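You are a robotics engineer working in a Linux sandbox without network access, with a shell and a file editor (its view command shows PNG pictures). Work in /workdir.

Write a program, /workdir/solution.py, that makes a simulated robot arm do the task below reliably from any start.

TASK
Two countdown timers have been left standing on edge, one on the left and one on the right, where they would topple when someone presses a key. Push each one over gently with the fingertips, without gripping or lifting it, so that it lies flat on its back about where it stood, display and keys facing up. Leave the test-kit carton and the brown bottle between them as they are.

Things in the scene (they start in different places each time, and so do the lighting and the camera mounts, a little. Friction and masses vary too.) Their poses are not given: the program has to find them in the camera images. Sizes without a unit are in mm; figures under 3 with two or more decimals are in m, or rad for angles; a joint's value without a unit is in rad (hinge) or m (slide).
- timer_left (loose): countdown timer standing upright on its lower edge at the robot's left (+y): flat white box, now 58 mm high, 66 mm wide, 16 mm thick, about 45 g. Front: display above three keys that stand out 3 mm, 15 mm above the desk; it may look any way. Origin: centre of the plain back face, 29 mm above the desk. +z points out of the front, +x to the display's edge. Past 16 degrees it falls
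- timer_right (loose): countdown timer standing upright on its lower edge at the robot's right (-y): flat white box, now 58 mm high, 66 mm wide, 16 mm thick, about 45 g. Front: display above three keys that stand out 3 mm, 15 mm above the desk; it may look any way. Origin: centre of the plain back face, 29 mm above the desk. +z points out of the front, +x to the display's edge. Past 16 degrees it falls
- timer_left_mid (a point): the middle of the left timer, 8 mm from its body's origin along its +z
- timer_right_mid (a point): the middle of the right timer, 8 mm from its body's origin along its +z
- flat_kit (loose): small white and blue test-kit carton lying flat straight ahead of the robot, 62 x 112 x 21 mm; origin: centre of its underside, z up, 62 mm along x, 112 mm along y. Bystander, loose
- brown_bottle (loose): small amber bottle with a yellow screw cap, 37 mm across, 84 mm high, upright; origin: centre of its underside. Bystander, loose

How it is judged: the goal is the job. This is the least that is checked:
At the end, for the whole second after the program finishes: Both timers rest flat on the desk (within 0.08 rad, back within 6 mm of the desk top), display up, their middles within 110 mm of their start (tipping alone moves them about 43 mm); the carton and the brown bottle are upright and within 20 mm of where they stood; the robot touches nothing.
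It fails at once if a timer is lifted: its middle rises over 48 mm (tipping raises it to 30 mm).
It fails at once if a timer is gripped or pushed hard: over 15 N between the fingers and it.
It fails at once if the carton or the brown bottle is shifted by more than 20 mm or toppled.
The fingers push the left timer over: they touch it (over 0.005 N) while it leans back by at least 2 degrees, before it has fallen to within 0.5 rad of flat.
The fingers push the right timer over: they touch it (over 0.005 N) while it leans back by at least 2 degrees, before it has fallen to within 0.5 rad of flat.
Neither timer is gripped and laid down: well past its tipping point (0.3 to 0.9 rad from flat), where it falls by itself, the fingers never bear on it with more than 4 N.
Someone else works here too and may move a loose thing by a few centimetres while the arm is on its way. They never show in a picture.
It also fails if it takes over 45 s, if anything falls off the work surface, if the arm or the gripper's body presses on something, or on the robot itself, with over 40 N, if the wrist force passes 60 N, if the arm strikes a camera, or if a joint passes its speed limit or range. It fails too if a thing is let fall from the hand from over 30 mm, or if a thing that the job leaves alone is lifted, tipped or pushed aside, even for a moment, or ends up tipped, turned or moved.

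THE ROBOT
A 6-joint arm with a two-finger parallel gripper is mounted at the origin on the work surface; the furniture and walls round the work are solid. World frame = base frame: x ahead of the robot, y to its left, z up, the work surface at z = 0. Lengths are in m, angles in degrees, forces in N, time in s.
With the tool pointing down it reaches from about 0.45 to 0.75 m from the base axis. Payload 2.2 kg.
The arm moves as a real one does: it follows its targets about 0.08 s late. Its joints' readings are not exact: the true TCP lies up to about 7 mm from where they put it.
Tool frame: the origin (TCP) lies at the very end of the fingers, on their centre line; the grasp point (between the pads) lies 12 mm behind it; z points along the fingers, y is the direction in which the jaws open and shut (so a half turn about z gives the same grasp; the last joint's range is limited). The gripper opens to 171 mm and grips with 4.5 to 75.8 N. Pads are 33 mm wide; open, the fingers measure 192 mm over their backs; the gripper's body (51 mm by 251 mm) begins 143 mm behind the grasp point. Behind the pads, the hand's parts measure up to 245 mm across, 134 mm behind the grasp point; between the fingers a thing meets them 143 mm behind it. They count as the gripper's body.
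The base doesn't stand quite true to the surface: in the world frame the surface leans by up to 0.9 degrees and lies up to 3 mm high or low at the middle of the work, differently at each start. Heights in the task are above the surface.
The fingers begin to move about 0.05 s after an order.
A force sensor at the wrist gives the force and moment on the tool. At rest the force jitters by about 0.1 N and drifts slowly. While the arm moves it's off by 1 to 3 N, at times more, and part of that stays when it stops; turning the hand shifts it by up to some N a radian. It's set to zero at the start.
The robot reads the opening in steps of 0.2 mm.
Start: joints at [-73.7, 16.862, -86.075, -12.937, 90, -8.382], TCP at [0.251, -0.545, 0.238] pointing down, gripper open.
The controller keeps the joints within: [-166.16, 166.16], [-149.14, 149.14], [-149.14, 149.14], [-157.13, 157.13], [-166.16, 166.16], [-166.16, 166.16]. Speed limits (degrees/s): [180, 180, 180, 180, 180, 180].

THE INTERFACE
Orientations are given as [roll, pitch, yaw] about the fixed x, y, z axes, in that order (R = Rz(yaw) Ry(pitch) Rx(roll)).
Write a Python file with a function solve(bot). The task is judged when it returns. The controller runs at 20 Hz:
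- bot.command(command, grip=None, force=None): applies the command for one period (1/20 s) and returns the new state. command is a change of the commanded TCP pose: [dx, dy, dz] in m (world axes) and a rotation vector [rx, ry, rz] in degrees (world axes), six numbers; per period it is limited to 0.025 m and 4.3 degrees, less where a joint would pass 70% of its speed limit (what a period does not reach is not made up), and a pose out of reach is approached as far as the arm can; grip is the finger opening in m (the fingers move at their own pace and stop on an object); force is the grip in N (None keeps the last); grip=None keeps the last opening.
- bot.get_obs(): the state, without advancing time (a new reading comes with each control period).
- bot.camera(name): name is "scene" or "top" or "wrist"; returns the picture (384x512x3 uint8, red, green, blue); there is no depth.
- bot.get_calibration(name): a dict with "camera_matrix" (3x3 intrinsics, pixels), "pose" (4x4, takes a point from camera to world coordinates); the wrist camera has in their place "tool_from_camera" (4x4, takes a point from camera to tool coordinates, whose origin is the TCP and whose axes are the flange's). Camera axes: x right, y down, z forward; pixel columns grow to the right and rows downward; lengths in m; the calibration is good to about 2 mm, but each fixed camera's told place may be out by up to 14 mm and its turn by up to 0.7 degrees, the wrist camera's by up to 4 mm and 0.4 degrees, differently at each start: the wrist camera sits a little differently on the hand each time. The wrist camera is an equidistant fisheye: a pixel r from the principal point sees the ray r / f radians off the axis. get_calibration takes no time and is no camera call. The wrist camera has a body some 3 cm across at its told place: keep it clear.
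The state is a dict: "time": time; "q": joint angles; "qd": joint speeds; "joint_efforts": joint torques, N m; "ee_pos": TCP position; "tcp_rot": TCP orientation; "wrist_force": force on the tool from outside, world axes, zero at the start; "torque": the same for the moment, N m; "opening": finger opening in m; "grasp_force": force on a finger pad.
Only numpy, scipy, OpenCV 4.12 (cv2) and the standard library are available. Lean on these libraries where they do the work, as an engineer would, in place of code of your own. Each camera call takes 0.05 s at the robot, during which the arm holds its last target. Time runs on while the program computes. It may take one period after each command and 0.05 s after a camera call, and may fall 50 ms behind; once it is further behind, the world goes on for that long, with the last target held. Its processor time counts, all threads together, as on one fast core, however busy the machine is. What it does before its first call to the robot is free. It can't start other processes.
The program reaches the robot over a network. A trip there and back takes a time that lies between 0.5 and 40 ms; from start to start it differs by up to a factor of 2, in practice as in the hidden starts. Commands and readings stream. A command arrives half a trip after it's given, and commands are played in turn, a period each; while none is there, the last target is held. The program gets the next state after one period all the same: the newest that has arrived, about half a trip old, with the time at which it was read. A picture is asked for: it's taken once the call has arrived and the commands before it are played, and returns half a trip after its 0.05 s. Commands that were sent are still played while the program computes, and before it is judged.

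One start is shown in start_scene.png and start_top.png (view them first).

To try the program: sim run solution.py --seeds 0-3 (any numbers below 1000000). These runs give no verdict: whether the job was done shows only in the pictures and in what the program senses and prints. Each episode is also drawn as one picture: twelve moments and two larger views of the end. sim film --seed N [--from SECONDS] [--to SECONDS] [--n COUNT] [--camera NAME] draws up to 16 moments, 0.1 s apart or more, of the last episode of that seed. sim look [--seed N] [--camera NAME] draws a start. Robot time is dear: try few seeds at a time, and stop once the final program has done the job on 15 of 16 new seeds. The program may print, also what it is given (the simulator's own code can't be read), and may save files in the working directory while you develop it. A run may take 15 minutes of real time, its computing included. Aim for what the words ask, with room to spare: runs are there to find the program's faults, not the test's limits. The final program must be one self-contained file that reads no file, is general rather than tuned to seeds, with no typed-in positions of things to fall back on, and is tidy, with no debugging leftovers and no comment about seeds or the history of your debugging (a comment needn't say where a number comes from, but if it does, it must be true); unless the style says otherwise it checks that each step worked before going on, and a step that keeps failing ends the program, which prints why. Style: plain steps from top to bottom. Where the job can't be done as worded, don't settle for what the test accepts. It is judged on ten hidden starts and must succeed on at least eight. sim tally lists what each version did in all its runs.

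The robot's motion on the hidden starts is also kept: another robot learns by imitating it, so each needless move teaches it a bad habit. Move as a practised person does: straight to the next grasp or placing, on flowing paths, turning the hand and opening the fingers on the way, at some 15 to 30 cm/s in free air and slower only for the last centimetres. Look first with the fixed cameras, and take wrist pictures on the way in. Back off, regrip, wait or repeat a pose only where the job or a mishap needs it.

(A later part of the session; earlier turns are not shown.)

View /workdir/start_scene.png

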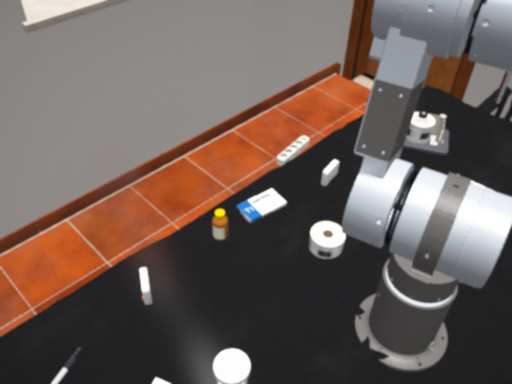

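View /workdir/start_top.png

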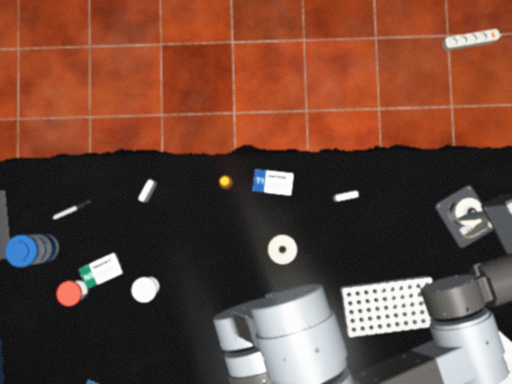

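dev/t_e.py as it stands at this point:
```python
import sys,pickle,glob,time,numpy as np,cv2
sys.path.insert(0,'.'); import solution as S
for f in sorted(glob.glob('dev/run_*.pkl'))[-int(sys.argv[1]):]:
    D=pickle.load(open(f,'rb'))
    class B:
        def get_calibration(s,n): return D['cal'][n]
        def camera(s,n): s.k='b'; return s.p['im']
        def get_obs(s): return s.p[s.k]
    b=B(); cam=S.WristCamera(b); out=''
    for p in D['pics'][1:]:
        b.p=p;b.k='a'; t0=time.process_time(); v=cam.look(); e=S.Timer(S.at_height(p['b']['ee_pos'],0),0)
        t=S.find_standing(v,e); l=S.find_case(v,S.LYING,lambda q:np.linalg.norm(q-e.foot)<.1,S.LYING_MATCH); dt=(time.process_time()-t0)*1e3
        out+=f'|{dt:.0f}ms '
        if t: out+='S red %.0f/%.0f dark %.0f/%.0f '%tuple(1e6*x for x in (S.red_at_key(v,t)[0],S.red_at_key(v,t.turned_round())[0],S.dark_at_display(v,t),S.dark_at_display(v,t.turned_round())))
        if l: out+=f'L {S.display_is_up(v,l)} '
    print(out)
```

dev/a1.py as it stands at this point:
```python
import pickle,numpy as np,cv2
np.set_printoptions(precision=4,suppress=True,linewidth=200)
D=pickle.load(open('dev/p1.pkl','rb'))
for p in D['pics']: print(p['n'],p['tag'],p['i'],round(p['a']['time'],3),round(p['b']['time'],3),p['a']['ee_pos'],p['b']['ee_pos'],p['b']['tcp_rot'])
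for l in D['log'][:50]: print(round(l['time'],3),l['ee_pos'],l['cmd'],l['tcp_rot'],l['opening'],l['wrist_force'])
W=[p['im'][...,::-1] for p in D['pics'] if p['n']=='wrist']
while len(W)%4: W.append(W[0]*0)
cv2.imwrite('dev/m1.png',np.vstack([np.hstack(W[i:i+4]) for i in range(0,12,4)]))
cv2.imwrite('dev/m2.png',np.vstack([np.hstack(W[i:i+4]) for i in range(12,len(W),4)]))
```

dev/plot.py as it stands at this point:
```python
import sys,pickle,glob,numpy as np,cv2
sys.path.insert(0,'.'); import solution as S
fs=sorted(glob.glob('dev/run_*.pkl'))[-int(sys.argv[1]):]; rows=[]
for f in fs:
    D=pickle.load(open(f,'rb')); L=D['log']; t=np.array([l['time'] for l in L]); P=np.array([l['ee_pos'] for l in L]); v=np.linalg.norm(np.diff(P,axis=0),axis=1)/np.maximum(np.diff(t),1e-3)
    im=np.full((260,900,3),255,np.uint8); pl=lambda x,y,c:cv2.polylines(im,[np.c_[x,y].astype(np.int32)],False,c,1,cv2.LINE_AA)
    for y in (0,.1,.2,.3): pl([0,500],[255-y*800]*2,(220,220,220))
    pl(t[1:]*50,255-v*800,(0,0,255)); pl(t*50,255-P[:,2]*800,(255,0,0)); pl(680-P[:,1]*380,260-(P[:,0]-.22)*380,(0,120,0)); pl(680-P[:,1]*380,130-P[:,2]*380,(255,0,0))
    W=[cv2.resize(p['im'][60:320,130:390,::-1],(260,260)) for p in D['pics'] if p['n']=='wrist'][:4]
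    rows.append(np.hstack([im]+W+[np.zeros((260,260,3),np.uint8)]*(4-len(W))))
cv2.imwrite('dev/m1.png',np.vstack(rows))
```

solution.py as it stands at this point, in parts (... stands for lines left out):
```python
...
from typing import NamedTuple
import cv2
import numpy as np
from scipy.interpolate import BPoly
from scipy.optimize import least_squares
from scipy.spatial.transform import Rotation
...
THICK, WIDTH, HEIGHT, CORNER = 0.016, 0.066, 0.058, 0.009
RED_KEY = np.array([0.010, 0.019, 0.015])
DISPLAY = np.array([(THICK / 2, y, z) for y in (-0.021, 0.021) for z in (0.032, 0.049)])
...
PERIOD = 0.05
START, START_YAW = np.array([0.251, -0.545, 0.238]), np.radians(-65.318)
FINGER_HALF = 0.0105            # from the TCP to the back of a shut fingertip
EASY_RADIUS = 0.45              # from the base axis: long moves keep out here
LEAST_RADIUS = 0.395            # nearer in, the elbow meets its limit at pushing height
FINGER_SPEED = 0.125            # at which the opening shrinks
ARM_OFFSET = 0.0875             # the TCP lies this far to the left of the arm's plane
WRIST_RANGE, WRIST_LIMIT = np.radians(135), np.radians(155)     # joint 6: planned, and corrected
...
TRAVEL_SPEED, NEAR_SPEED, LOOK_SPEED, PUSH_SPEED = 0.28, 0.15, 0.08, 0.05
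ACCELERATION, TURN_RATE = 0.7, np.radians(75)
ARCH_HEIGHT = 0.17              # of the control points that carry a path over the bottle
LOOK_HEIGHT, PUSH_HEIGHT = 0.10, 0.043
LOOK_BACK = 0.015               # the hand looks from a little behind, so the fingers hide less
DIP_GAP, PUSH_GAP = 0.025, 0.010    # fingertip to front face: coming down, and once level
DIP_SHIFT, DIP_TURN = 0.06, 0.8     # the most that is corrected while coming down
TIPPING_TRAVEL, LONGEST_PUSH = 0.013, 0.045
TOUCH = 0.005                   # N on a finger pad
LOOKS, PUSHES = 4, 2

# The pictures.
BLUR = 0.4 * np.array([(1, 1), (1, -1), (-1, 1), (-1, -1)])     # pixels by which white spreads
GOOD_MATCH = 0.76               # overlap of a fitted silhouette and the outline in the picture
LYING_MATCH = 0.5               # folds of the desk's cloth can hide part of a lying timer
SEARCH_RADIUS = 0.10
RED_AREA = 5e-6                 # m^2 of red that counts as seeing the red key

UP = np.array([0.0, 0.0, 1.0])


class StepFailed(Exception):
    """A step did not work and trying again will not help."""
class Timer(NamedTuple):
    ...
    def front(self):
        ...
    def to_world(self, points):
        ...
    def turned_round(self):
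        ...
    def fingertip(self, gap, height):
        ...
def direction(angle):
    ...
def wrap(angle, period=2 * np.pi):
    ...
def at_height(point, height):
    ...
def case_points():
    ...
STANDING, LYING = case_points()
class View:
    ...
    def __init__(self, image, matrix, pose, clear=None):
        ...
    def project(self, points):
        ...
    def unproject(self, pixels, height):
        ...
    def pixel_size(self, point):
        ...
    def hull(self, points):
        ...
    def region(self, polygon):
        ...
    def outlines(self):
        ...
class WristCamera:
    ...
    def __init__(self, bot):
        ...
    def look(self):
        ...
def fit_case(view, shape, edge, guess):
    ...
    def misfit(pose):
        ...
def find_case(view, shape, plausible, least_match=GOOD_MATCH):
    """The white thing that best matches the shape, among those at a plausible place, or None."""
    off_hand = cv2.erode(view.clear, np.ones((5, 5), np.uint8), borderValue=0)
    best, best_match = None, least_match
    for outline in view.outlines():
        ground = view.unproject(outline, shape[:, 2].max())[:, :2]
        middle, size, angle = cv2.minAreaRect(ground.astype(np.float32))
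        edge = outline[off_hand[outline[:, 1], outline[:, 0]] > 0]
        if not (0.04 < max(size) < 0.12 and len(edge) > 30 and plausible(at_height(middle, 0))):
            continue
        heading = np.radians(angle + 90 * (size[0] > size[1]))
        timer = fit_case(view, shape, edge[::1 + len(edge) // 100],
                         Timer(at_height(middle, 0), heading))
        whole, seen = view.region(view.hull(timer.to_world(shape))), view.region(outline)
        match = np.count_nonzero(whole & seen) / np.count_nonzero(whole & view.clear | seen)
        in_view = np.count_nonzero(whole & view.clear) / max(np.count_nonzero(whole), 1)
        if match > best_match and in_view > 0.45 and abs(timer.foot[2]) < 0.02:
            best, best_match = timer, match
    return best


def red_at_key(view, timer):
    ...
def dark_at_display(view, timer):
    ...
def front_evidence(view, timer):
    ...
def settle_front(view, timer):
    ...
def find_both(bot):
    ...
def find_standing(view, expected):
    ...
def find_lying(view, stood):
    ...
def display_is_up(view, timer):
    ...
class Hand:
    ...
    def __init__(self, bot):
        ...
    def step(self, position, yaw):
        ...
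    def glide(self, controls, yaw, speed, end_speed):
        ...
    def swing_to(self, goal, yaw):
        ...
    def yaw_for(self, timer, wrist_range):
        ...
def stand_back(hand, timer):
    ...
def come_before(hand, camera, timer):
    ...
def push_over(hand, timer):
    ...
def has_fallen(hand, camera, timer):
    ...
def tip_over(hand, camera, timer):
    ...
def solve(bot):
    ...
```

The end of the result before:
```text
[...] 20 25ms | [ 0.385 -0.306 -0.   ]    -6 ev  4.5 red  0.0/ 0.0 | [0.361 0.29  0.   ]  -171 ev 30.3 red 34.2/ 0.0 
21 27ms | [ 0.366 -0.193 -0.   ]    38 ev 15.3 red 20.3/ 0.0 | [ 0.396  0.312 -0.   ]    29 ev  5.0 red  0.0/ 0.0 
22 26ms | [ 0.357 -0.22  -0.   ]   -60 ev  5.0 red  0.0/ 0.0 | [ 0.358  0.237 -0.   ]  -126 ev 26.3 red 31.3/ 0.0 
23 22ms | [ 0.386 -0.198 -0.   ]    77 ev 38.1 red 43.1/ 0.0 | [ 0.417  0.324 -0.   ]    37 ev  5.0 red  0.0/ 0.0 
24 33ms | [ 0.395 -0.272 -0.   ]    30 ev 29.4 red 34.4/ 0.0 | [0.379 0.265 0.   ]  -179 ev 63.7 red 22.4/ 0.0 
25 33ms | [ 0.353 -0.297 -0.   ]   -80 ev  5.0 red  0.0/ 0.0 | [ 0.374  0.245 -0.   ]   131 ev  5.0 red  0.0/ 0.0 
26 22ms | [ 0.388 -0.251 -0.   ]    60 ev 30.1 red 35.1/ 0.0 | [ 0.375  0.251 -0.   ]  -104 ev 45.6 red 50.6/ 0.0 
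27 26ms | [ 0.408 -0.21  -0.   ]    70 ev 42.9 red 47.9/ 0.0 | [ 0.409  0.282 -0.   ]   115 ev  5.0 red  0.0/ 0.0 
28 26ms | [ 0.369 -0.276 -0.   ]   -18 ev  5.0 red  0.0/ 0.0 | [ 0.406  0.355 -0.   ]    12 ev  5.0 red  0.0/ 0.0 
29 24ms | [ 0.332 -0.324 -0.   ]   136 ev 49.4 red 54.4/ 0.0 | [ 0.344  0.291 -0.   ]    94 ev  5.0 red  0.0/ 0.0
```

```bash
cd /workdir; python3 - <<'E'
s=open('solution.py').read()
old=s[s.index("        match = np.count_nonzero(whole & seen)"):s.index("            best, best_match = timer, match")]
s=s.replace(old,'''        overlap = np.count_nonzero(whole & seen)
        match = overlap / np.count_nonzero(whole & view.clear | seen)
        enough_shows = overlap > LEAST_SHOWN * np.count_nonzero(whole)
        if match > best_match and enough_shows and abs(timer.foot[2]) < 0.02:
''')
s=s.replace('''SEARCH_RADIUS = 0.10
''','''LEAST_SHOWN = 0.47              # share of the silhouette that must be seen
SEARCH_RADIUS = 0.10
''')
s=s.replace("RED_AREA = 5e-6                 # m^2 of red that counts as seeing the red key","RED_AREA = 5e-6                 # m^2 of red that an exposed red key shows at the least")
open('solution.py','w').write(s)
E
python3 dev/t_e.py 6; cat solution.py; awk 'length>100' solution.py
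```

```text
|20ms S red 46/0 dark 162/0 L True |17ms L True |17ms S red 54/0 dark 124/0 |13ms L True 
|18ms S red 60/0 dark 218/0 |17ms L True |16ms S red 43/0 dark 52/0 |14ms L True 
|16ms S red 57/0 dark 84/0 |13ms L True |15ms S red 41/0 dark 83/0 |15ms L True 
|16ms S red 0/0 dark 0/0 |16ms S red 39/0 dark 41/0 |13ms L True |14ms S red 11/0 dark 0/0 |15ms S red 46/0 dark 41/0 |13ms L True 
|16ms S red 0/0 dark 0/0 |15ms S red 50/0 dark 66/0 |12ms L True |4ms |13ms S red 0/0 dark 0/0 |15ms S red 35/0 dark 79/0 |15ms L True 
|15ms S red 57/0 dark 45/0 |16ms S red 0/0 dark 0/0 |16ms S red 62/0 dark 60/0 |12ms L True |14ms S red 51/0 dark 70/0 |12ms L True 
"""Tip two upright countdown timers onto their backs with the shut fingertips.

The top camera finds both timers and which way they face. For each in turn the hand swings
in above its front, checks it with the wrist camera, dips, pushes it past its tipping point
with the back of a fingertip, and checks on the way up that it lies display up.
Lengths are in m and angles in rad.
"""
from typing import NamedTuple

import cv2
import numpy as np
from scipy.interpolate import BPoly
from scipy.optimize import least_squares
from scipy.spatial.transform import Rotation

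# The timer. Its frame: origin in the middle of its footprint, x out of the front, z up.
THICK, WIDTH, HEIGHT, CORNER = 0.016, 0.066, 0.058, 0.009
RED_KEY = np.array([0.010, 0.019, 0.015])
DISPLAY = np.array([(THICK / 2, y, z) for y in (-0.021, 0.021) for z in (0.032, 0.049)])

# The robot.
PERIOD = 0.05
START, START_YAW = np.array([0.251, -0.545, 0.238]), np.radians(-65.318)
FINGER_HALF = 0.0105            # from the TCP to the back of a shut fingertip
EASY_RADIUS = 0.45              # from the base axis: long moves keep out here
LEAST_RADIUS = 0.395            # nearer in, the elbow meets its limit at pushing height
FINGER_SPEED = 0.125            # at which the opening shrinks
ARM_OFFSET = 0.0875             # the TCP lies this far to the left of the arm's plane
WRIST_RANGE, WRIST_LIMIT = np.radians(135), np.radians(155)     # joint 6: planned, and corrected

# The motion.
TRAVEL_SPEED, NEAR_SPEED, LOOK_SPEED, PUSH_SPEED = 0.28, 0.15, 0.08, 0.05
ACCELERATION, TURN_RATE = 0.7, np.radians(75)
ARCH_HEIGHT = 0.17              # of the control points that carry a path over the bottle
LOOK_HEIGHT, PUSH_HEIGHT = 0.10, 0.043
LOOK_BACK = 0.015               # the hand looks from a little behind, so the fingers hide less
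DIP_GAP, PUSH_GAP = 0.025, 0.010    # fingertip to front face: coming down, and once level
DIP_SHIFT, DIP_TURN = 0.06, 0.8     # the most that is corrected while coming down
TIPPING_TRAVEL, LONGEST_PUSH = 0.013, 0.045
TOUCH = 0.005                   # N on a finger pad
LOOKS, PUSHES = 4, 2

# The pictures.
BLUR = 0.4 * np.array([(1, 1), (1, -1), (-1, 1), (-1, -1)])     # pixels by which white spreads
GOOD_MATCH = 0.76               # overlap of a fitted silhouette and the outline in the picture
LYING_MATCH = 0.5               # folds of the desk's cloth can hide part of a lying timer
LEAST_SHOWN = 0.47              # share of the silhouette that must be seen
SEARCH_RADIUS = 0.10
RED_AREA = 5e-6                 # m^2 of red that an exposed red key shows at the least

UP = np.array([0.0, 0.0, 1.0])


class StepFailed(Exception):
    """A step did not work and trying again will not help."""


class Timer(NamedTuple):
    foot: np.ndarray            # middle of its footprint on the desk
    heading: float              # direction of its frame's x axis

    @property
    def front(self):
        return direction(self.heading)

    def to_world(self, points):
        c, s = np.cos(self.heading), np.sin(self.heading)
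        return self.foot + points @ np.array([[c, s, 0], [-s, c, 0], [0, 0, 1]])

    def turned_round(self):
        return Timer(self.foot, self.heading + np.pi)

    def fingertip(self, gap, height):
        """Where the TCP is when a fingertip is `gap` before the front face."""
        return self.foot + self.front * (THICK / 2 + gap + FINGER_HALF) + UP * height


def direction(angle):
    return np.array([np.cos(angle), np.sin(angle), 0.0])


def wrap(angle, period=2 * np.pi):
    return (angle + period / 2) % period - period / 2


def at_height(point, height):
    return np.array([point[0], point[1], height])


# ---------------------------------------------------------------- seeing

def case_points():
    """Points that span the round-cornered case, standing and lying on its back."""
    arc = np.linspace(0, np.pi / 2, 5)
    x, y, z = np.array([
        (face, side * (WIDTH / 2 - CORNER + CORNER * np.cos(a)),
         end * (HEIGHT / 2 - CORNER + CORNER * np.sin(a)))
        for face in (-THICK / 2, THICK / 2) for side in (-1, 1) for end in (-1, 1) for a in arc]).T
    return np.c_[x, y, z + HEIGHT / 2], np.c_[-z, y, x + THICK / 2]


STANDING, LYING = case_points()


class View:
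    """A pinhole picture, where it was taken from, and which pixels the hand leaves clear."""

    def __init__(self, image, matrix, pose, clear=None):
        self.image, self.matrix, self.pose = image, matrix, pose
        self.white = np.minimum.reduce(cv2.split(image))
        self.clear = np.ones_like(self.white) if clear is None else clear

    def project(self, points):
        rays = (points - self.pose[:3, 3]) @ self.pose[:3, :3] @ self.matrix.T
        return rays[..., :2] / rays[..., 2:]

    def unproject(self, pixels, height):
        rays = np.c_[pixels, np.ones(len(pixels))] @ np.linalg.inv(self.matrix).T
        rays = rays @ self.pose[:3, :3].T
        return self.pose[:3, 3] + rays * (height - self.pose[2, 3]) / rays[:, 2:]

    def pixel_size(self, point):
        return np.linalg.norm(point - self.pose[:3, 3]) / self.matrix[0, 0]

    def hull(self, points):
        """Silhouette of a convex body as a white one shows in the picture, blur included."""
        pixels = (self.project(points)[:, None] + BLUR).reshape(-1, 2)
        return pixels[cv2.convexHull(pixels.astype(np.float32), returnPoints=False)[:, 0]]

    def region(self, polygon):
        """Mask of the pixels inside a polygon."""
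        mask = np.zeros_like(self.clear)
        return cv2.fillPoly(mask, [np.round(polygon * 16).astype(np.int32)], 1, shift=4)

    def outlines(self):
        """Outlines of white things, found by local contrast so that glare does not matter."""
        rims = self.white - cv2.erode(self.white, np.ones((7, 7), np.uint8)) > 35
        mask = (rims | (self.white > 235)).astype(np.uint8)
        mask = cv2.morphologyEx(mask, cv2.MORPH_CLOSE, np.ones((5, 5), np.uint8)) & self.clear
        contours, _ = cv2.findContours(mask, cv2.RETR_EXTERNAL, cv2.CHAIN_APPROX_NONE)
        return [c[:, 0] for c in contours if len(c) > 30]


class WristCamera:
    """Takes fisheye pictures and returns them as pinhole views."""

    def __init__(self, bot):
        self.bot = bot
        calibration = bot.get_calibration("wrist")
        self.matrix = np.array(calibration["camera_matrix"])
        self.mount = np.array(calibration["tool_from_camera"])
        self.maps = cv2.fisheye.initUndistortRectifyMap(
            self.matrix, np.zeros(4), np.eye(3), self.matrix, (512, 384), cv2.CV_16SC2)
        # The shut fingers and the gripper's body in the tool frame, with room for mounting error.
        fingers = [(x, side * y, z) for x in (-0.021, 0.021) for side in (-1, 1)
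                   for y, z in ((0.015, 0.0), (0.018, -0.15))]
        body = [(x, y, -0.143) for x in (-0.05, 0.0255) for y in (-0.125, 0.125)]
        view = View(np.zeros((384, 512, 3), np.uint8), self.matrix, self.mount)
        hand = view.region(view.hull(np.array(fingers))) | view.region(view.hull(np.array(body)))
        self.clear = 1 - hand

    def look(self):
        before = self.bot.get_obs()
        image = cv2.remap(self.bot.camera("wrist"), *self.maps, cv2.INTER_LINEAR)
        after = self.bot.get_obs()
        # The picture is about one period older than the state that comes back with it.
        share = 1 - PERIOD / max(after["time"] - before["time"], PERIOD)
        turns = Rotation.from_euler("xyz", [before["tcp_rot"], after["tcp_rot"]], degrees=True)
        tool = np.eye(4)
        tool[:3, :3] = turns.mean([1 - share, share]).as_matrix()
        tool[:3, 3] = np.average([before["ee_pos"], after["ee_pos"]], 0, [1 - share, share])
        return View(image, self.matrix, tool @ self.mount, self.clear)


def fit_case(view, shape, edge, guess):
    """Pose at which the case's silhouette runs through the edge pixels."""
    def misfit(pose):
        hull = view.hull(Timer(pose[:3], pose[3]).to_world(shape))
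        sides = np.roll(hull, -1, axis=0) - hull
        normals = sides[:, ::-1] * (1, -1) / np.linalg.norm(sides, axis=1, keepdims=True)
        outside = (edge @ normals.T - (hull * normals).sum(axis=1)).max(axis=1)
        near_desk = np.full(16, pose[2] / 0.008)
        return np.r_[outside, near_desk]

    pose = least_squares(misfit, np.r_[guess.foot, guess.heading], loss="soft_l1", f_scale=0.7,
                         x_scale=[0.001, 0.001, 0.003, 0.03], ftol=1e-3, max_nfev=20).x
    return Timer(pose[:3], pose[3])


def find_case(view, shape, plausible, least_match=GOOD_MATCH):
    """The white thing that best matches the shape, among those at a plausible place, or None."""
    off_hand = cv2.erode(view.clear, np.ones((5, 5), np.uint8), borderValue=0)
    best, best_match = None, least_match
    for outline in view.outlines():
        ground = view.unproject(outline, shape[:, 2].max())[:, :2]
        middle, size, angle = cv2.minAreaRect(ground.astype(np.float32))
        edge = outline[off_hand[outline[:, 1], outline[:, 0]] > 0]
        if not (0.04 < max(size) < 0.12 and len(edge) > 30 and plausible(at_height(middle, 0))):
            continue
        heading = np.radians(angle + 90 * (size[0] > size[1]))
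        timer = fit_case(view, shape, edge[::1 + len(edge) // 100],
                         Timer(at_height(middle, 0), heading))
        whole, seen = view.region(view.hull(timer.to_world(shape))), view.region(outline)
        overlap = np.count_nonzero(whole & seen)
        match = overlap / np.count_nonzero(whole & view.clear | seen)
        enough_shows = overlap > LEAST_SHOWN * np.count_nonzero(whole)
        if match > best_match and enough_shows and abs(timer.foot[2]) < 0.02:
            best, best_match = timer, match
    return best


def red_at_key(view, timer):
    """Area of red where this pose puts the red key, and whether that spot is in view."""
    key = timer.to_world(RED_KEY)
    pixel_size = view.pixel_size(key)
    spot = cv2.circle(np.zeros_like(view.clear), np.round(view.project(key)).astype(int),
                      round(0.010 / pixel_size), 1, -1)
    colours = view.image[spot & view.clear > 0].astype(float)
    redness = np.clip((colours[:, 0] - colours[:, 1] - 12) / 80, 0, 1)
    return redness.sum() * pixel_size ** 2, len(colours) > 0.7 * np.count_nonzero(spot)


def dark_at_display(view, timer):
    """Area of the dark slit that the display makes, seen from above, where this pose puts it."""
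    darkness = cv2.morphologyEx(view.white, cv2.MORPH_BLACKHAT, np.ones((7, 7), np.uint8))
    display = view.region(view.hull(timer.to_world(DISPLAY))) & view.clear
    return np.count_nonzero(darkness[display > 0] > 20) * view.pixel_size(timer.foot) ** 2


def front_evidence(view, timer):
    """Area of red key and display that bears out the pose, less that for the opposite one.

    A red key that should be in plain sight and is not counts a little against its pose.
    """
    to_camera = view.pose[:3, 3] - timer.foot
    evidence = 0.0
    for sign, pose in ((1, timer), (-1, timer.turned_round())):
        red, in_view = red_at_key(view, pose)
        exposed = np.clip(pose.front @ to_camera / np.linalg.norm(to_camera) / 0.06, 0, 1)
        evidence += sign * (red + dark_at_display(view, pose) - RED_AREA * exposed * in_view)
    return evidence


def settle_front(view, timer):
    return timer.turned_round() if front_evidence(view, timer) < 0 else timer


def find_both(bot):
    """Both standing timers from the top camera, the right one (nearer the hand) first."""
    calibration = bot.get_calibration("top")
    for _ in range(LOOKS):
        view = View(bot.camera("top"), np.array(calibration["camera_matrix"]),
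                    np.array(calibration["pose"]))
        timers = {name: find_case(view, STANDING,
                                  lambda p: side * p[1] > 0 and 0.3 < np.linalg.norm(p) < 0.8)
                  for name, side in (("right", -1), ("left", 1))}
        if None not in timers.values():
            return {name: settle_front(view, timer) for name, timer in timers.items()}
    raise StepFailed("the top camera does not show a standing timer on each side")


def find_standing(view, expected):
    """The timer standing near where it was last seen, or None."""
    timer = find_case(view, STANDING, lambda p: np.linalg.norm(p - expected.foot) < SEARCH_RADIUS)
    if timer is None:
        return None
    heading = expected.heading + wrap(timer.heading - expected.heading, np.pi)
    return settle_front(view, Timer(timer.foot, heading))


def find_lying(view, stood):
    """The timer lying flat behind where it stood, or None."""
    expected = stood.foot - stood.front * (THICK + HEIGHT) / 2
    return find_case(view, LYING, lambda p: np.linalg.norm(p - expected) < SEARCH_RADIUS,
                     LYING_MATCH)


def display_is_up(view, timer):
    """Whether the upper face of a lying timer has markings: its back is plain."""
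    inner_face = LYING[LYING[:, 2] > THICK / 2] * (0.8, 0.8, 1)
    face = view.region(view.hull(timer.to_world(inner_face))) & view.clear
    levels = view.white[face > 0]
    plain = np.percentile(levels, 90)
    return np.mean((plain / 2 < levels) & (levels < plain - 10)) > 0.015


# ---------------------------------------------------------------- moving

class Hand:
    """Streams the TCP along smooth paths, pointing down, with the fingers shut."""

    def __init__(self, bot):
        self.bot = bot
        self.position, self.yaw, self.speed = START, START_YAW, 0.0

    def step(self, position, yaw):
        position = at_height(position * max(1, LEAST_RADIUS / np.hypot(*position[:2])), position[2])
        turn = np.degrees(yaw - self.yaw) * UP
        state = self.bot.command(np.r_[position - self.position, turn], grip=0.0, force=10.0)
        self.position, self.yaw = position, yaw
        return state

    def glide(self, controls, yaw, speed, end_speed):
        """Follow the Bezier curve from here over the control points, turning to yaw on the way."""
        curve = BPoly(np.array([self.position, *controls])[:, None], [0, 1])
        u = np.linspace(0, 1, 200)
        points, tangent, bend = curve(u), curve(u, 1), curve(u, 2)
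        steps = np.linalg.norm(np.diff(points, axis=0), axis=1)
        along = np.r_[0, np.cumsum(steps)]
        radius = np.linalg.norm(tangent, axis=1) ** 3 / (
            np.linalg.norm(np.cross(tangent, bend), axis=1) + 1e-12)
        speed = min(speed, TURN_RATE * along[-1] / (abs(yaw - self.yaw) + 1e-9))

        # Squared speed: what each bend allows, joined by ramps of bounded acceleration.
        limit = np.clip(ACCELERATION * radius, 0.02 ** 2, speed ** 2)
        limit[[0, -1]] = np.minimum(limit[[0, -1]], [self.speed ** 2, end_speed ** 2])
        ramps = 2 * ACCELERATION * np.abs(along[:, None] - along)
        speeds = np.sqrt((limit + ramps).min(axis=1))
        times = np.r_[0, np.cumsum(2 * steps / (speeds[1:] + speeds[:-1]))]

        ticks = np.linspace(0, times[-1], max(round(times[-1] / PERIOD), 1) + 1)[1:]
        yaws = self.yaw + (yaw - self.yaw) * np.interp(ticks, times, along) / along[-1]
        for position, next_yaw in zip(curve(np.interp(ticks, times, u)), yaws):
            self.step(position, next_yaw)
        self.speed = speeds[-1]

    def swing_to(self, goal, yaw):
        """Arch over whatever stands between, round the base, and arrive going down."""
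        distance = np.linalg.norm(goal - self.position)
        arch = min(ARCH_HEIGHT, goal[2] + distance / 2)
        controls = [at_height(goal, arch), goal]
        if self.position[2] < ARCH_HEIGHT:
            middle = (self.position + goal)[:2] / 2
            ends = min(EASY_RADIUS, np.hypot(*goal[:2]), np.hypot(*self.position[:2]))
            shortfall = max(ends / np.hypot(*middle) - 1, 0)
            middle *= 1 + shortfall * 16 / 6    # the middle of five control points weighs 6/16
            controls = [at_height(self.position, arch), at_height(middle, arch), *controls]
        time_to_shut = max(self.bot.get_obs()["opening"] / FINGER_SPEED, PERIOD)
        self.glide(controls, yaw, min(TRAVEL_SPEED, distance / time_to_shut), LOOK_SPEED)

    def yaw_for(self, timer, wrist_range):
        """The nearest yaw in range that puts the back of a finger flat to the timer's front."""
        x, y, _ = timer.fingertip(DIP_GAP, 0)
        base = np.arctan2(y, x) - np.arcsin(ARM_OFFSET / np.hypot(x, y))
        yaw = self.yaw + wrap(timer.heading + np.pi / 2 - self.yaw, np.pi)
        if abs(yaw - base) > wrist_range:
            yaw -= np.pi * np.sign(yaw - base)
        return yaw


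# ---------------------------------------------------------------- the steps

def stand_back(hand, timer):
    """Move up and back so that the fingers do not hide the place where the timer was."""
    hand.swing_to(timer.foot - 0.07 * direction(hand.yaw) + UP * (LOOK_HEIGHT + 0.03), hand.yaw)


def come_before(hand, camera, timer):
    """Bring the fingertips above the timer's front; return its pose as the wrist camera sees it."""
    seen = timer
    for _ in range(LOOKS):
        if seen is None:
            stand_back(hand, timer)
        else:
            timer, yaw = seen, hand.yaw_for(seen, WRIST_RANGE)
            hand.swing_to(timer.fingertip(DIP_GAP, LOOK_HEIGHT) - LOOK_BACK * direction(yaw), yaw)
        seen = find_standing(camera.look(), timer)
        if seen is not None:
            way_to_go = seen.fingertip(DIP_GAP, LOOK_HEIGHT) - hand.position
            turn_to_go = hand.yaw_for(seen, WRIST_LIMIT) - hand.yaw
            if np.linalg.norm(way_to_go) < DIP_SHIFT and abs(turn_to_go) < DIP_TURN:
                return seen
    raise StepFailed("the wrist camera does not show it standing before the fingers")


def push_over(hand, timer):
    """Dip before the front, push until the timer falls away from the fingertip, and rise."""
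    if np.hypot(*timer.fingertip(PUSH_GAP, 0)[:2]) < LEAST_RADIUS:
        raise StepFailed("its front is too near the robot's base to get a fingertip before it")
    yaw, forward = hand.yaw_for(timer, WRIST_LIMIT), -timer.front
    hand.glide([timer.fingertip(DIP_GAP, HEIGHT + 0.02), timer.fingertip(DIP_GAP, PUSH_HEIGHT),
                timer.fingertip(PUSH_GAP, PUSH_HEIGHT)], yaw, NEAR_SPEED, PUSH_SPEED)

    stride, first_touch = PUSH_SPEED * PERIOD, np.inf
    for travel in np.arange(0, LONGEST_PUSH, stride):
        if hand.step(hand.position + stride * forward, yaw)["grasp_force"] > TOUCH:
            first_touch = min(first_touch, travel)
        elif travel - first_touch > TIPPING_TRAVEL:
            break

    bend = hand.position + 0.008 * forward
    hand.glide([bend, at_height(bend, LOOK_HEIGHT)], yaw, NEAR_SPEED, LOOK_SPEED)


def has_fallen(hand, camera, timer):
    """True if the timer lies display up, False if it still stands."""
    for last_look in (False, True):
        view = camera.look()
        if find_standing(view, timer) is not None:
            return False
        lying = find_lying(view, timer)
        if lying is not None and display_is_up(view, lying):
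            return True
        if not last_look:
            stand_back(hand, timer)
    raise StepFailed("after the push it is seen neither standing nor lying display up")


def tip_over(hand, camera, timer):
    for _ in range(PUSHES):
        timer = come_before(hand, camera, timer)
        push_over(hand, timer)
        if has_fallen(hand, camera, timer):
            return
    raise StepFailed(f"it still stands after {PUSHES} pushes")


def solve(bot):
    hand, camera = Hand(bot), WristCamera(bot)
    step = "finding the timers"
    try:
        for name, timer in find_both(bot).items():
            step = f"tipping the {name} timer"
            tip_over(hand, camera, timer)
            print(f"The {name} timer lies on its back, display up.")
    except StepFailed as reason:
        print(f"Stopped while {step}: {reason}.")
```

```bash
cd /workdir; python3 - <<'E'
s=open('solution.py').read()
a=s.index('def come_before'); b=s.index('def push_over')
s=s[:a]+'''def look_closely(hand, camera, timer):
    """The standing timer as the wrist camera sees it now: someone may have moved it."""
    seen = find_standing(camera.look(), timer)
    if seen is None:
        stand_back(hand, timer)
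        seen = find_standing(camera.look(), timer)
    if seen is None:
        raise StepFailed("the wrist camera does not show it standing near where it was")
    return seen


def come_before(hand, camera, timer):
    """Bring the fingertips above the timer's front; return its pose as seen from there."""
    for _ in range(LOOKS):
        yaw = hand.yaw_for(timer, WRIST_RANGE)
        hand.swing_to(timer.fingertip(DIP_GAP, LOOK_HEIGHT) - LOOK_BACK * direction(yaw), yaw)
        timer = look_closely(hand, camera, timer)
        way_to_go = timer.fingertip(DIP_GAP, LOOK_HEIGHT) - hand.position
        turn_to_go = hand.yaw_for(timer, WRIST_LIMIT) - hand.yaw
        if np.linalg.norm(way_to_go) < DIP_SHIFT and abs(turn_to_go) < DIP_TURN:
            return timer
    raise StepFailed(f"the fingers are still not before its front after {LOOKS} tries")


'''+s[b:]
s=s.replace('''START, START_YAW = np.array([0.251, -0.545, 0.238]), np.radians(-65.318)
''','''START, START_YAW = np.array([0.251, -0.545, 0.238]), np.radians(-65.318)   # first commanded pose
''')
s=s.replace("RED_AREA = 5e-6                 # m^2 of red that an exposed red key shows at the least","RED_AREA = 5e-6                 # m^2 of evidence against a pose whose red key fails to show")
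s=s.replace('''def tip_over(hand, camera, timer):
''','''def tip_over(hand, camera, timer):
    """Come before the timer, push it, and check; push again if it still stands."""
''')
open('solution.py','w').write(s)
E
awk 'length>100' solution.py; python3 -m pyflakes solution.py 2>/dev/null; sim run solution.py --seeds 100-103
cat > dev/ends.py <<'E'
import sys,glob,os,cv2,numpy as np
T=[]
for s in sys.argv[1:]:
    f=max(glob.glob(f'pics/film_*_{s}.png'),key=os.path.getmtime); im=cv2.imread(f)
    z=np.hstack([cv2.resize(im[0:225,0:300],(400,300)),cv2.resize(im[450:675,900:1200],(400,300)),im[700:1000,150:450],cv2.resize(im[820:1020,700:1100],(600,300))]); cv2.putText(z,s,(5,290),0,1,(0,255,255),2); T.append(z)
cv2.imwrite('dev/m1.png',np.vstack(T))
E
python3 dev/ends.py 100 101 102 103
```

View /workdir/dev/m1.png

```text
seed 100: ran (9.12 s)
  peaks (forces smoothed over 0.04 s; joint_speed as a share of its limit): {'wrist_N': 3.51, 'joint_speed': 0.35}
  printed:
    The right timer lies on its back, display up.
    The left timer lies on its back, display up.
seed 101: ran (8.75 s)
  peaks (forces smoothed over 0.04 s; joint_speed as a share of its limit): {'wrist_N': 3.74, 'joint_speed': 0.44}
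  printed:
    The right timer lies on its back, display up.
    The left timer lies on its back, display up.
seed 102: ran (9.27 s)
  peaks (forces smoothed over 0.04 s; joint_speed as a share of its limit): {'wrist_N': 3.32, 'joint_speed': 0.23}; upsets: ['timer_left was moved 26 mm at 5.1 s']
  printed:
    The right timer lies on its back, display up.
    The left timer lies on its back, display up.
seed 103: ran (10.81 s)
  peaks (forces smoothed over 0.04 s; joint_speed as a share of its limit): {'wrist_N': 3.41, 'joint_speed': 0.25}; upsets: ['timer_left was moved 18 mm at 5.1 s']
  printed:
    The right timer lies on its back, display up.
    The left timer lies on its back, display up.
seed 100 drawn, picture: /workdir/pics/film_12_100.png
seed 101 drawn, picture: /workdir/pics/film_12_101.png
seed 102 drawn, picture: /workdir/pics/film_12_102.png
seed 103 drawn, picture: /workdir/pics/film_12_103.png
4 run
```

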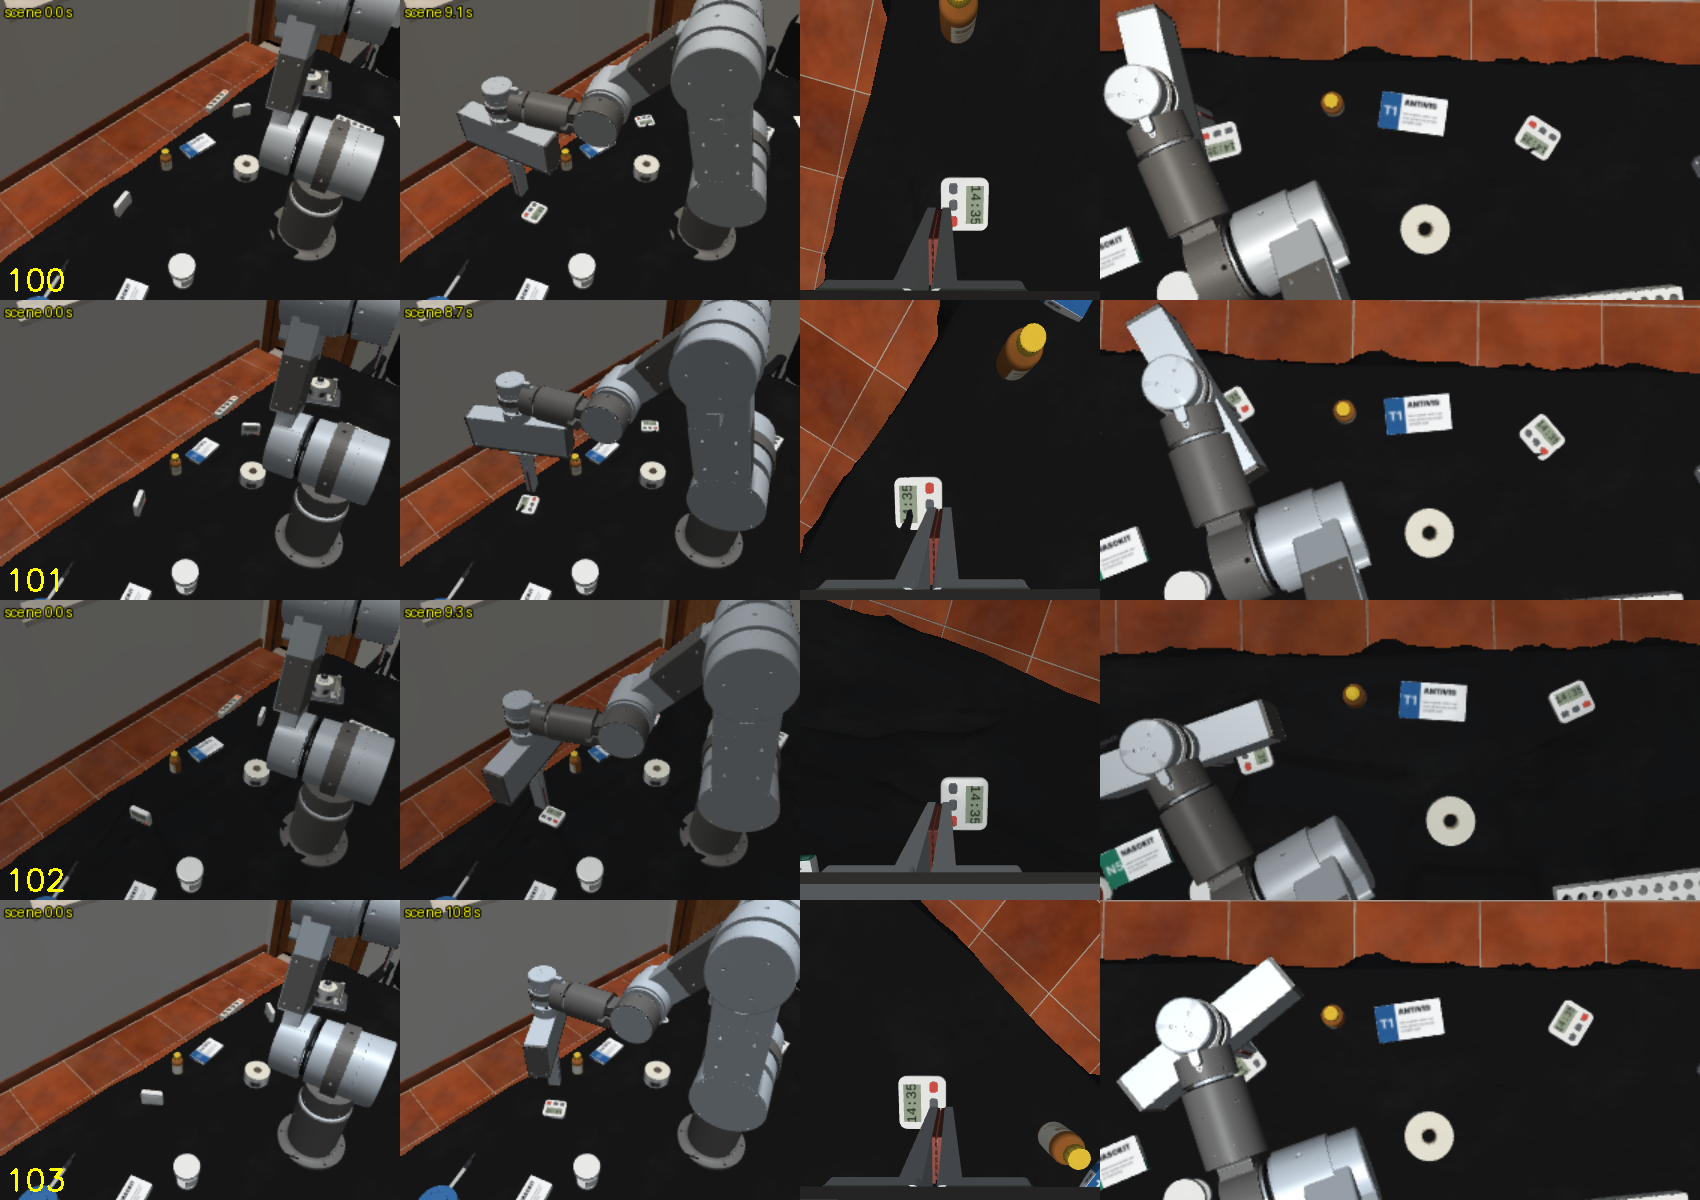

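```bash
cd /workdir; sim film --seed 103 --from 4.9 --to 8.2 --n 12 --camera wrist
```

```text
picture: /workdir/pics/part_2_103.png
```

View /workdir/pics/part_2_103.png

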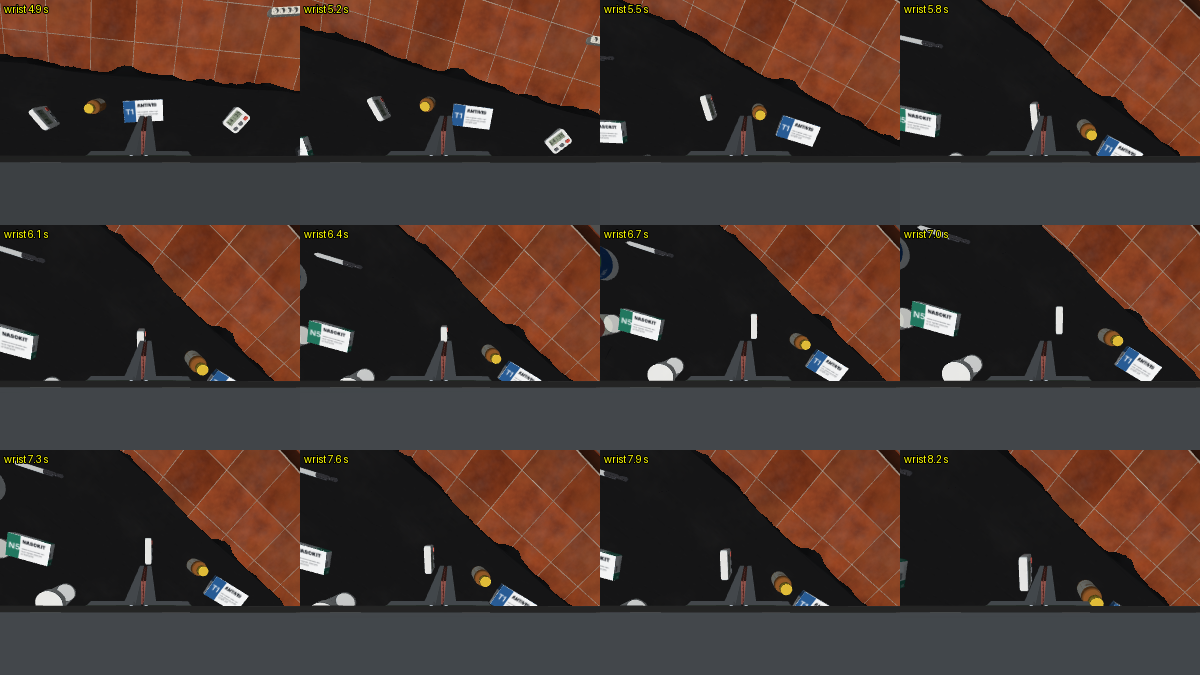

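```bash
cd /workdir; cp solution.py dev/solution_v1.py; python3 - <<'E'
s=open('solution.py').read()
a=s.index('def find_case'); b=s.index('def red_at_key')
s=s[:a]+'''def first_guesses(ground, cut):
    """Poses along both axes of an outline on the desk, continued under the hand where it is cut."""
    middle, size, angle = cv2.minAreaRect(ground[:, :2].astype(np.float32))
    middle = at_height(middle, 0)
    for length, axis in zip(size, np.radians([angle, angle + 90])):
        if 0.018 < length < 0.12:
            hidden_end = np.sign(((ground[cut] - middle) @ direction(axis)).sum())
            foot = middle + hidden_end * direction(axis) * max(WIDTH - length, 0) / 2
            yield Timer(foot, axis + np.pi / 2)


def find_case(view, shape, plausible, least_match, least_shown):
    """The white thing that best matches the shape, among those at a plausible place, or None.

    least_match bounds the overlap of outline and silhouette where the hand is not in the way;
    least_shown bounds the share of the whole silhouette that is seen.
    """
    off_hand = cv2.erode(view.clear, np.ones((5, 5), np.uint8), borderValue=0)
    best, best_match = None, least_match
    for outline in view.outlines():
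        ground = view.unproject(outline, shape[:, 2].max())
        cut = off_hand[outline[:, 1], outline[:, 0]] == 0
        edge = outline[~cut]
        if len(edge) < 30 or not plausible(at_height(ground.mean(axis=0), 0)):
            continue
        seen = view.region(outline)
        for guess in first_guesses(ground, cut):
            timer = fit_case(view, shape, edge[::1 + len(edge) // 100], guess)
            whole = view.region(view.hull(timer.to_world(shape)))
            overlap = np.count_nonzero(whole & seen)
            match = overlap / np.count_nonzero(whole & view.clear | seen)
            enough_shows = overlap > least_shown * np.count_nonzero(whole)
            if match > best_match and enough_shows and abs(timer.foot[2]) < 0.02:
                best, best_match = timer, match
    return best


'''+s[b:]
s=s.replace('''                                  lambda p: side * p[1] > 0 and 0.3 < np.linalg.norm(p) < 0.8)''','''                                  lambda p: side * p[1] > 0 and 0.3 < np.linalg.norm(p) < 0.8,
                                  GOOD_MATCH, HALF_SHOWN)''')
s=s.replace('''def find_standing(view, expected):''','''def find_standing(view, expected, least_shown):''')
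s=s.replace('''lambda p: np.linalg.norm(p - expected.foot) < SEARCH_RADIUS)
''','''lambda p: np.linalg.norm(p - expected.foot) < SEARCH_RADIUS,
                      GOOD_MATCH, least_shown)
''')
s=s.replace("                     LYING_MATCH)","                     LYING_MATCH, HALF_SHOWN)")
s=s.replace("LEAST_SHOWN = 0.47              # share of the silhouette that must be seen","END_SHOWN, HALF_SHOWN = 0.28, 0.47  # enough of it to place a timer, and to tell if it stands")
s=s.replace("find_standing(camera.look(), timer)","find_standing(camera.look(), timer, END_SHOWN)").replace("find_standing(view, timer)","find_standing(view, timer, HALF_SHOWN)")
a=s.index('def stand_back'); b=s.index('def look_closely')
s=s[:a]+'''def stand_back(hand):
    """Move a little up and back, to uncover what is under the fingers."""
    hand.swing_to(hand.position - 0.045 * direction(hand.yaw) + 0.02 * UP, hand.yaw)


'''+s[b:]
s=s.replace("stand_back(hand, timer)","stand_back(hand)")
a=s.index('        timer = look_closely('); b=s.index('    raise StepFailed(f"the fingers are still')
s=s[:a]+'''        expected, timer = timer, look_closely(hand, camera, timer)
        same_side = timer.front @ expected.front > 0
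        way_to_go = np.linalg.norm(timer.fingertip(DIP_GAP, LOOK_HEIGHT) - hand.position)
        turn_to_go = abs(hand.yaw_for(timer, WRIST_LIMIT) - hand.yaw)
        if same_side and way_to_go < DIP_SHIFT and turn_to_go < DIP_TURN:
            return timer
'''+s[b:]
open('solution.py','w').write(s)
E
cat > dev/t_occ.py <<'E'
import sys,pickle,glob,time,numpy as np,cv2
sys.path.insert(0,'.'); import solution as S
np.set_printoptions(precision=1,suppress=True)
rng=np.random.default_rng(0); R=[]; miss=[]; ts=[]; ly=[]
for f in sorted(glob.glob('dev/run_*.pkl')):
    D=pickle.load(open(f,'rb'))
    class B:
        def get_calibration(s,n): return D['cal'][n]
        def camera(s,n): s.k='b'; return s.p['im']
        def get_obs(s): return s.p[s.k]
    b=B(); cam=S.WristCamera(b)
    for p in D['pics'][1:]:
        b.p=p;b.k='a'; t0=time.process_time(); v=cam.look(); e=S.Timer(S.at_height(p['b']['ee_pos'],0),0)
        t=S.find_standing(v,e,S.HALF_SHOWN)
        if t is None:
            l=S.find_case(v,S.LYING,lambda q:np.linalg.norm(q-e.foot)<.1,S.LYING_MATCH,S.HALF_SHOWN); ly.append((l is not None and bool(S.display_is_up(v,l)),round((time.process_time()-t0)*1e3))); continue
        c=v.project(t.foot+S.UP*.05); w=v.region(v.hull(t.to_world(S.STANDING)))
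        for _ in range(40):
            d=c-(251,205)+rng.uniform((-35,-40),(35,10)); m=cv2.warpAffine(cam.clear,np.float32([[1,0,d[0]],[0,1,d[1]]]),(512,384),flags=cv2.INTER_NEAREST,borderMode=cv2.BORDER_REPLICATE)&cam.clear
            v2=S.View(v.image,v.matrix,v.pose,m); sh=(w&m).sum()/w.sum(); t0=time.process_time()
            u=S.find_standing(v2,S.Timer(t.foot+(.02,.01,0),t.heading+.1),S.END_SHOWN); ts.append(time.process_time()-t0)
            if u is None: miss.append(sh); continue
            dd=(u.foot-t.foot)*1e3; R.append((sh,dd@t.front,dd@S.direction(t.heading+np.pi/2),dd[2],np.degrees(S.wrap(u.heading-t.heading))))
R=np.array(R); miss=np.array(miss); print(ly,'max ms',max(ts)*1e3)
for lo,hi in ((0,.28),(.28,.35),(.35,.47),(.47,.7),(.7,1.1)):
    r=R[(R[:,0]>=lo)&(R[:,0]<hi)]; print(lo,hi,'found',len(r),'missed',((miss>=lo)&(miss<hi)).sum(),len(r) and ('max',np.abs(r[:,1:]).max(0),'p90',np.percentile(np.abs(r[:,1:]),90,axis=0),'flips',(abs(r[:,4])>90).sum()))
E
python3 dev/t_occ.py; python3 dev/t_top.py | cut -d'|' -f1-3 | sed 's/red[^|]*//g'
```

```text
[(True, 25), (True, 20), (True, 21), (True, 23), (True, 22), (True, 25), (True, 24), (True, 21), (True, 20), (False, 4), (True, 21), (True, 21), (True, 21)] max ms 23.007215000000247
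0 0.28 found 1 missed 351 ('max', array([1.5, 0.3, 5.6, 1. ]), 'p90', array([1.5, 0.3, 5.6, 1. ]), 'flips', np.int64(0))
0.28 0.35 found 55 missed 23 ('max', array([ 6.4,  0.6,  4.7, 13.4]), 'p90', array([3.1, 0.5, 2.9, 6.6]), 'flips', np.int64(0))
0.35 0.47 found 112 missed 11 ('max', array([2.8, 0.6, 5.9, 4.8]), 'p90', array([1.4, 0.4, 3.3, 3.2]), 'flips', np.int64(0))
0.47 0.7 found 140 missed 0 ('max', array([3.5, 0.8, 5.3, 8.8]), 'p90', array([1.2, 0.5, 3. , 2.6]), 'flips', np.int64(0))
0.7 1.1 found 27 missed 0 ('max', array([0.7, 0.5, 4.4, 2.1]), 'p90', array([0.6, 0.3, 3.9, 0.9]), 'flips', np.int64(0))
0 57ms | [ 0.379 -0.244  0.   ]   -98 ev  5.0 | [0.392 0.247 0.   ]     5 ev  4.2 
1 58ms | [ 0.38  -0.268 -0.   ]   148 ev 65.7 | [0.405 0.349 0.   ]   -19 ev 26.7 
2 67ms | [ 0.403 -0.237 -0.   ]    22 ev  4.1 | [ 0.381  0.263 -0.   ]    32 ev  5.0 
3 55ms | [ 0.37  -0.277 -0.   ]    57 ev 45.6 | [ 0.361  0.243 -0.   ]  -150 ev 66.3 
4 53ms | [ 0.369 -0.272 -0.   ]    64 ev 44.1 | [ 0.384  0.303 -0.   ]    29 ev  5.0 
5 63ms | [ 0.363 -0.278 -0.   ]    17 ev 20.4 | [ 0.392  0.328 -0.001]   104 ev  5.0 
6 69ms | [ 0.4  -0.24 -0.  ]   116 ev 16.6 | [ 0.396  0.277 -0.   ]   133 ev  5.0 
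7 66ms | [ 0.385 -0.215 -0.   ]   -64 ev  5.0 | [ 0.401  0.369 -0.   ]    82 ev  5.0 
8 57ms | [ 0.389 -0.269 -0.   ]   135 ev 62.6 | [ 0.365  0.342 -0.   ]   -75 ev 42.5 
9 60ms | [ 0.394 -0.239 -0.   ]   -31 ev  5.0 | [ 0.411  0.234 -0.   ]   -82 ev 31.9 
10 49ms | [ 0.392 -0.295 -0.   ]   -57 ev  5.0 | [ 0.411  0.274 -0.   ]    54 ev  5.0 
11 56ms | [ 0.34 -0.22 -0.  ]    45 ev 50.1 | [0.356 0.287 0.   ]    10 ev  3.7 
12 54ms | [ 0.364 -0.285 -0.   ]    39 ev 27.1 | [ 0.387  0.35  -0.   ]    62 ev  5.0 
13 69ms | [ 0.382 -0.227  0.   ]     1 ev  2.2 | [ 0.413  0.33  -0.   ]    96 ev  5.0 
14 61ms | [ 0.371 -0.278 -0.   ]  -101 ev  5.0 | [ 0.383  0.264 -0.   ]   -50 ev 68.8 
15 65ms | [ 0.376 -0.318 -0.   ]   125 ev 54.9 | [ 0.403  0.322 -0.   ]    15 ev  5.0 
16 53ms | [ 0.393 -0.338 -0.   ]   -53 ev  5.0 | [ 0.39   0.274 -0.   ]   125 ev  5.0 
17 71ms | [ 0.371 -0.297 -0.   ]  -140 ev  5.0 | [ 0.404  0.252 -0.   ]   132 ev  5.0 
18 48ms | [ 0.392 -0.273 -0.   ]  -152 ev 11.7 | [ 0.384  0.301 -0.   ]    29 ev  5.0 
19 61ms | [ 0.361 -0.239 -0.   ]  -164 ev 25.4 | [ 0.381  0.339 -0.   ]    20 ev  5.0 
20 59ms | [ 0.385 -0.306 -0.   ]    -6 ev  4.5 | [0.361 0.29  0.   ]  -171 ev 30.3 
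21 61ms | [ 0.365 -0.193 -0.   ]    38 ev 15.9 | [ 0.396  0.312 -0.   ]    29 ev  5.0 
22 60ms | [ 0.357 -0.22  -0.   ]   -60 ev  5.0 | [ 0.358  0.237 -0.   ]  -126 ev 26.3 
23 61ms | [ 0.386 -0.198 -0.   ]    77 ev 38.1 | [ 0.417  0.324 -0.   ]    37 ev  5.0 
24 71ms | [ 0.395 -0.272 -0.   ]    30 ev 29.4 | [0.379 0.265 0.   ]  -179 ev 63.7 
25 70ms | [ 0.353 -0.297 -0.   ]   -80 ev  5.0 | [ 0.374  0.245 -0.   ]   131 ev  5.0 
26 55ms | [ 0.388 -0.251 -0.   ]    60 ev 30.1 | [ 0.375  0.251 -0.   ]  -104 ev 45.6 
27 86ms | [ 0.408 -0.21  -0.   ]    70 ev 42.9 | [ 0.409  0.282 -0.   ]   115 ev  5.0 
28 57ms | [ 0.369 -0.276 -0.   ]   -19 ev  5.0 | [ 0.406  0.355 -0.   ]    12 ev  5.0 
29 53ms | [ 0.332 -0.324 -0.   ]   136 ev 49.4 | [ 0.344  0.291 -0.   ]    94 ev  5.0
```

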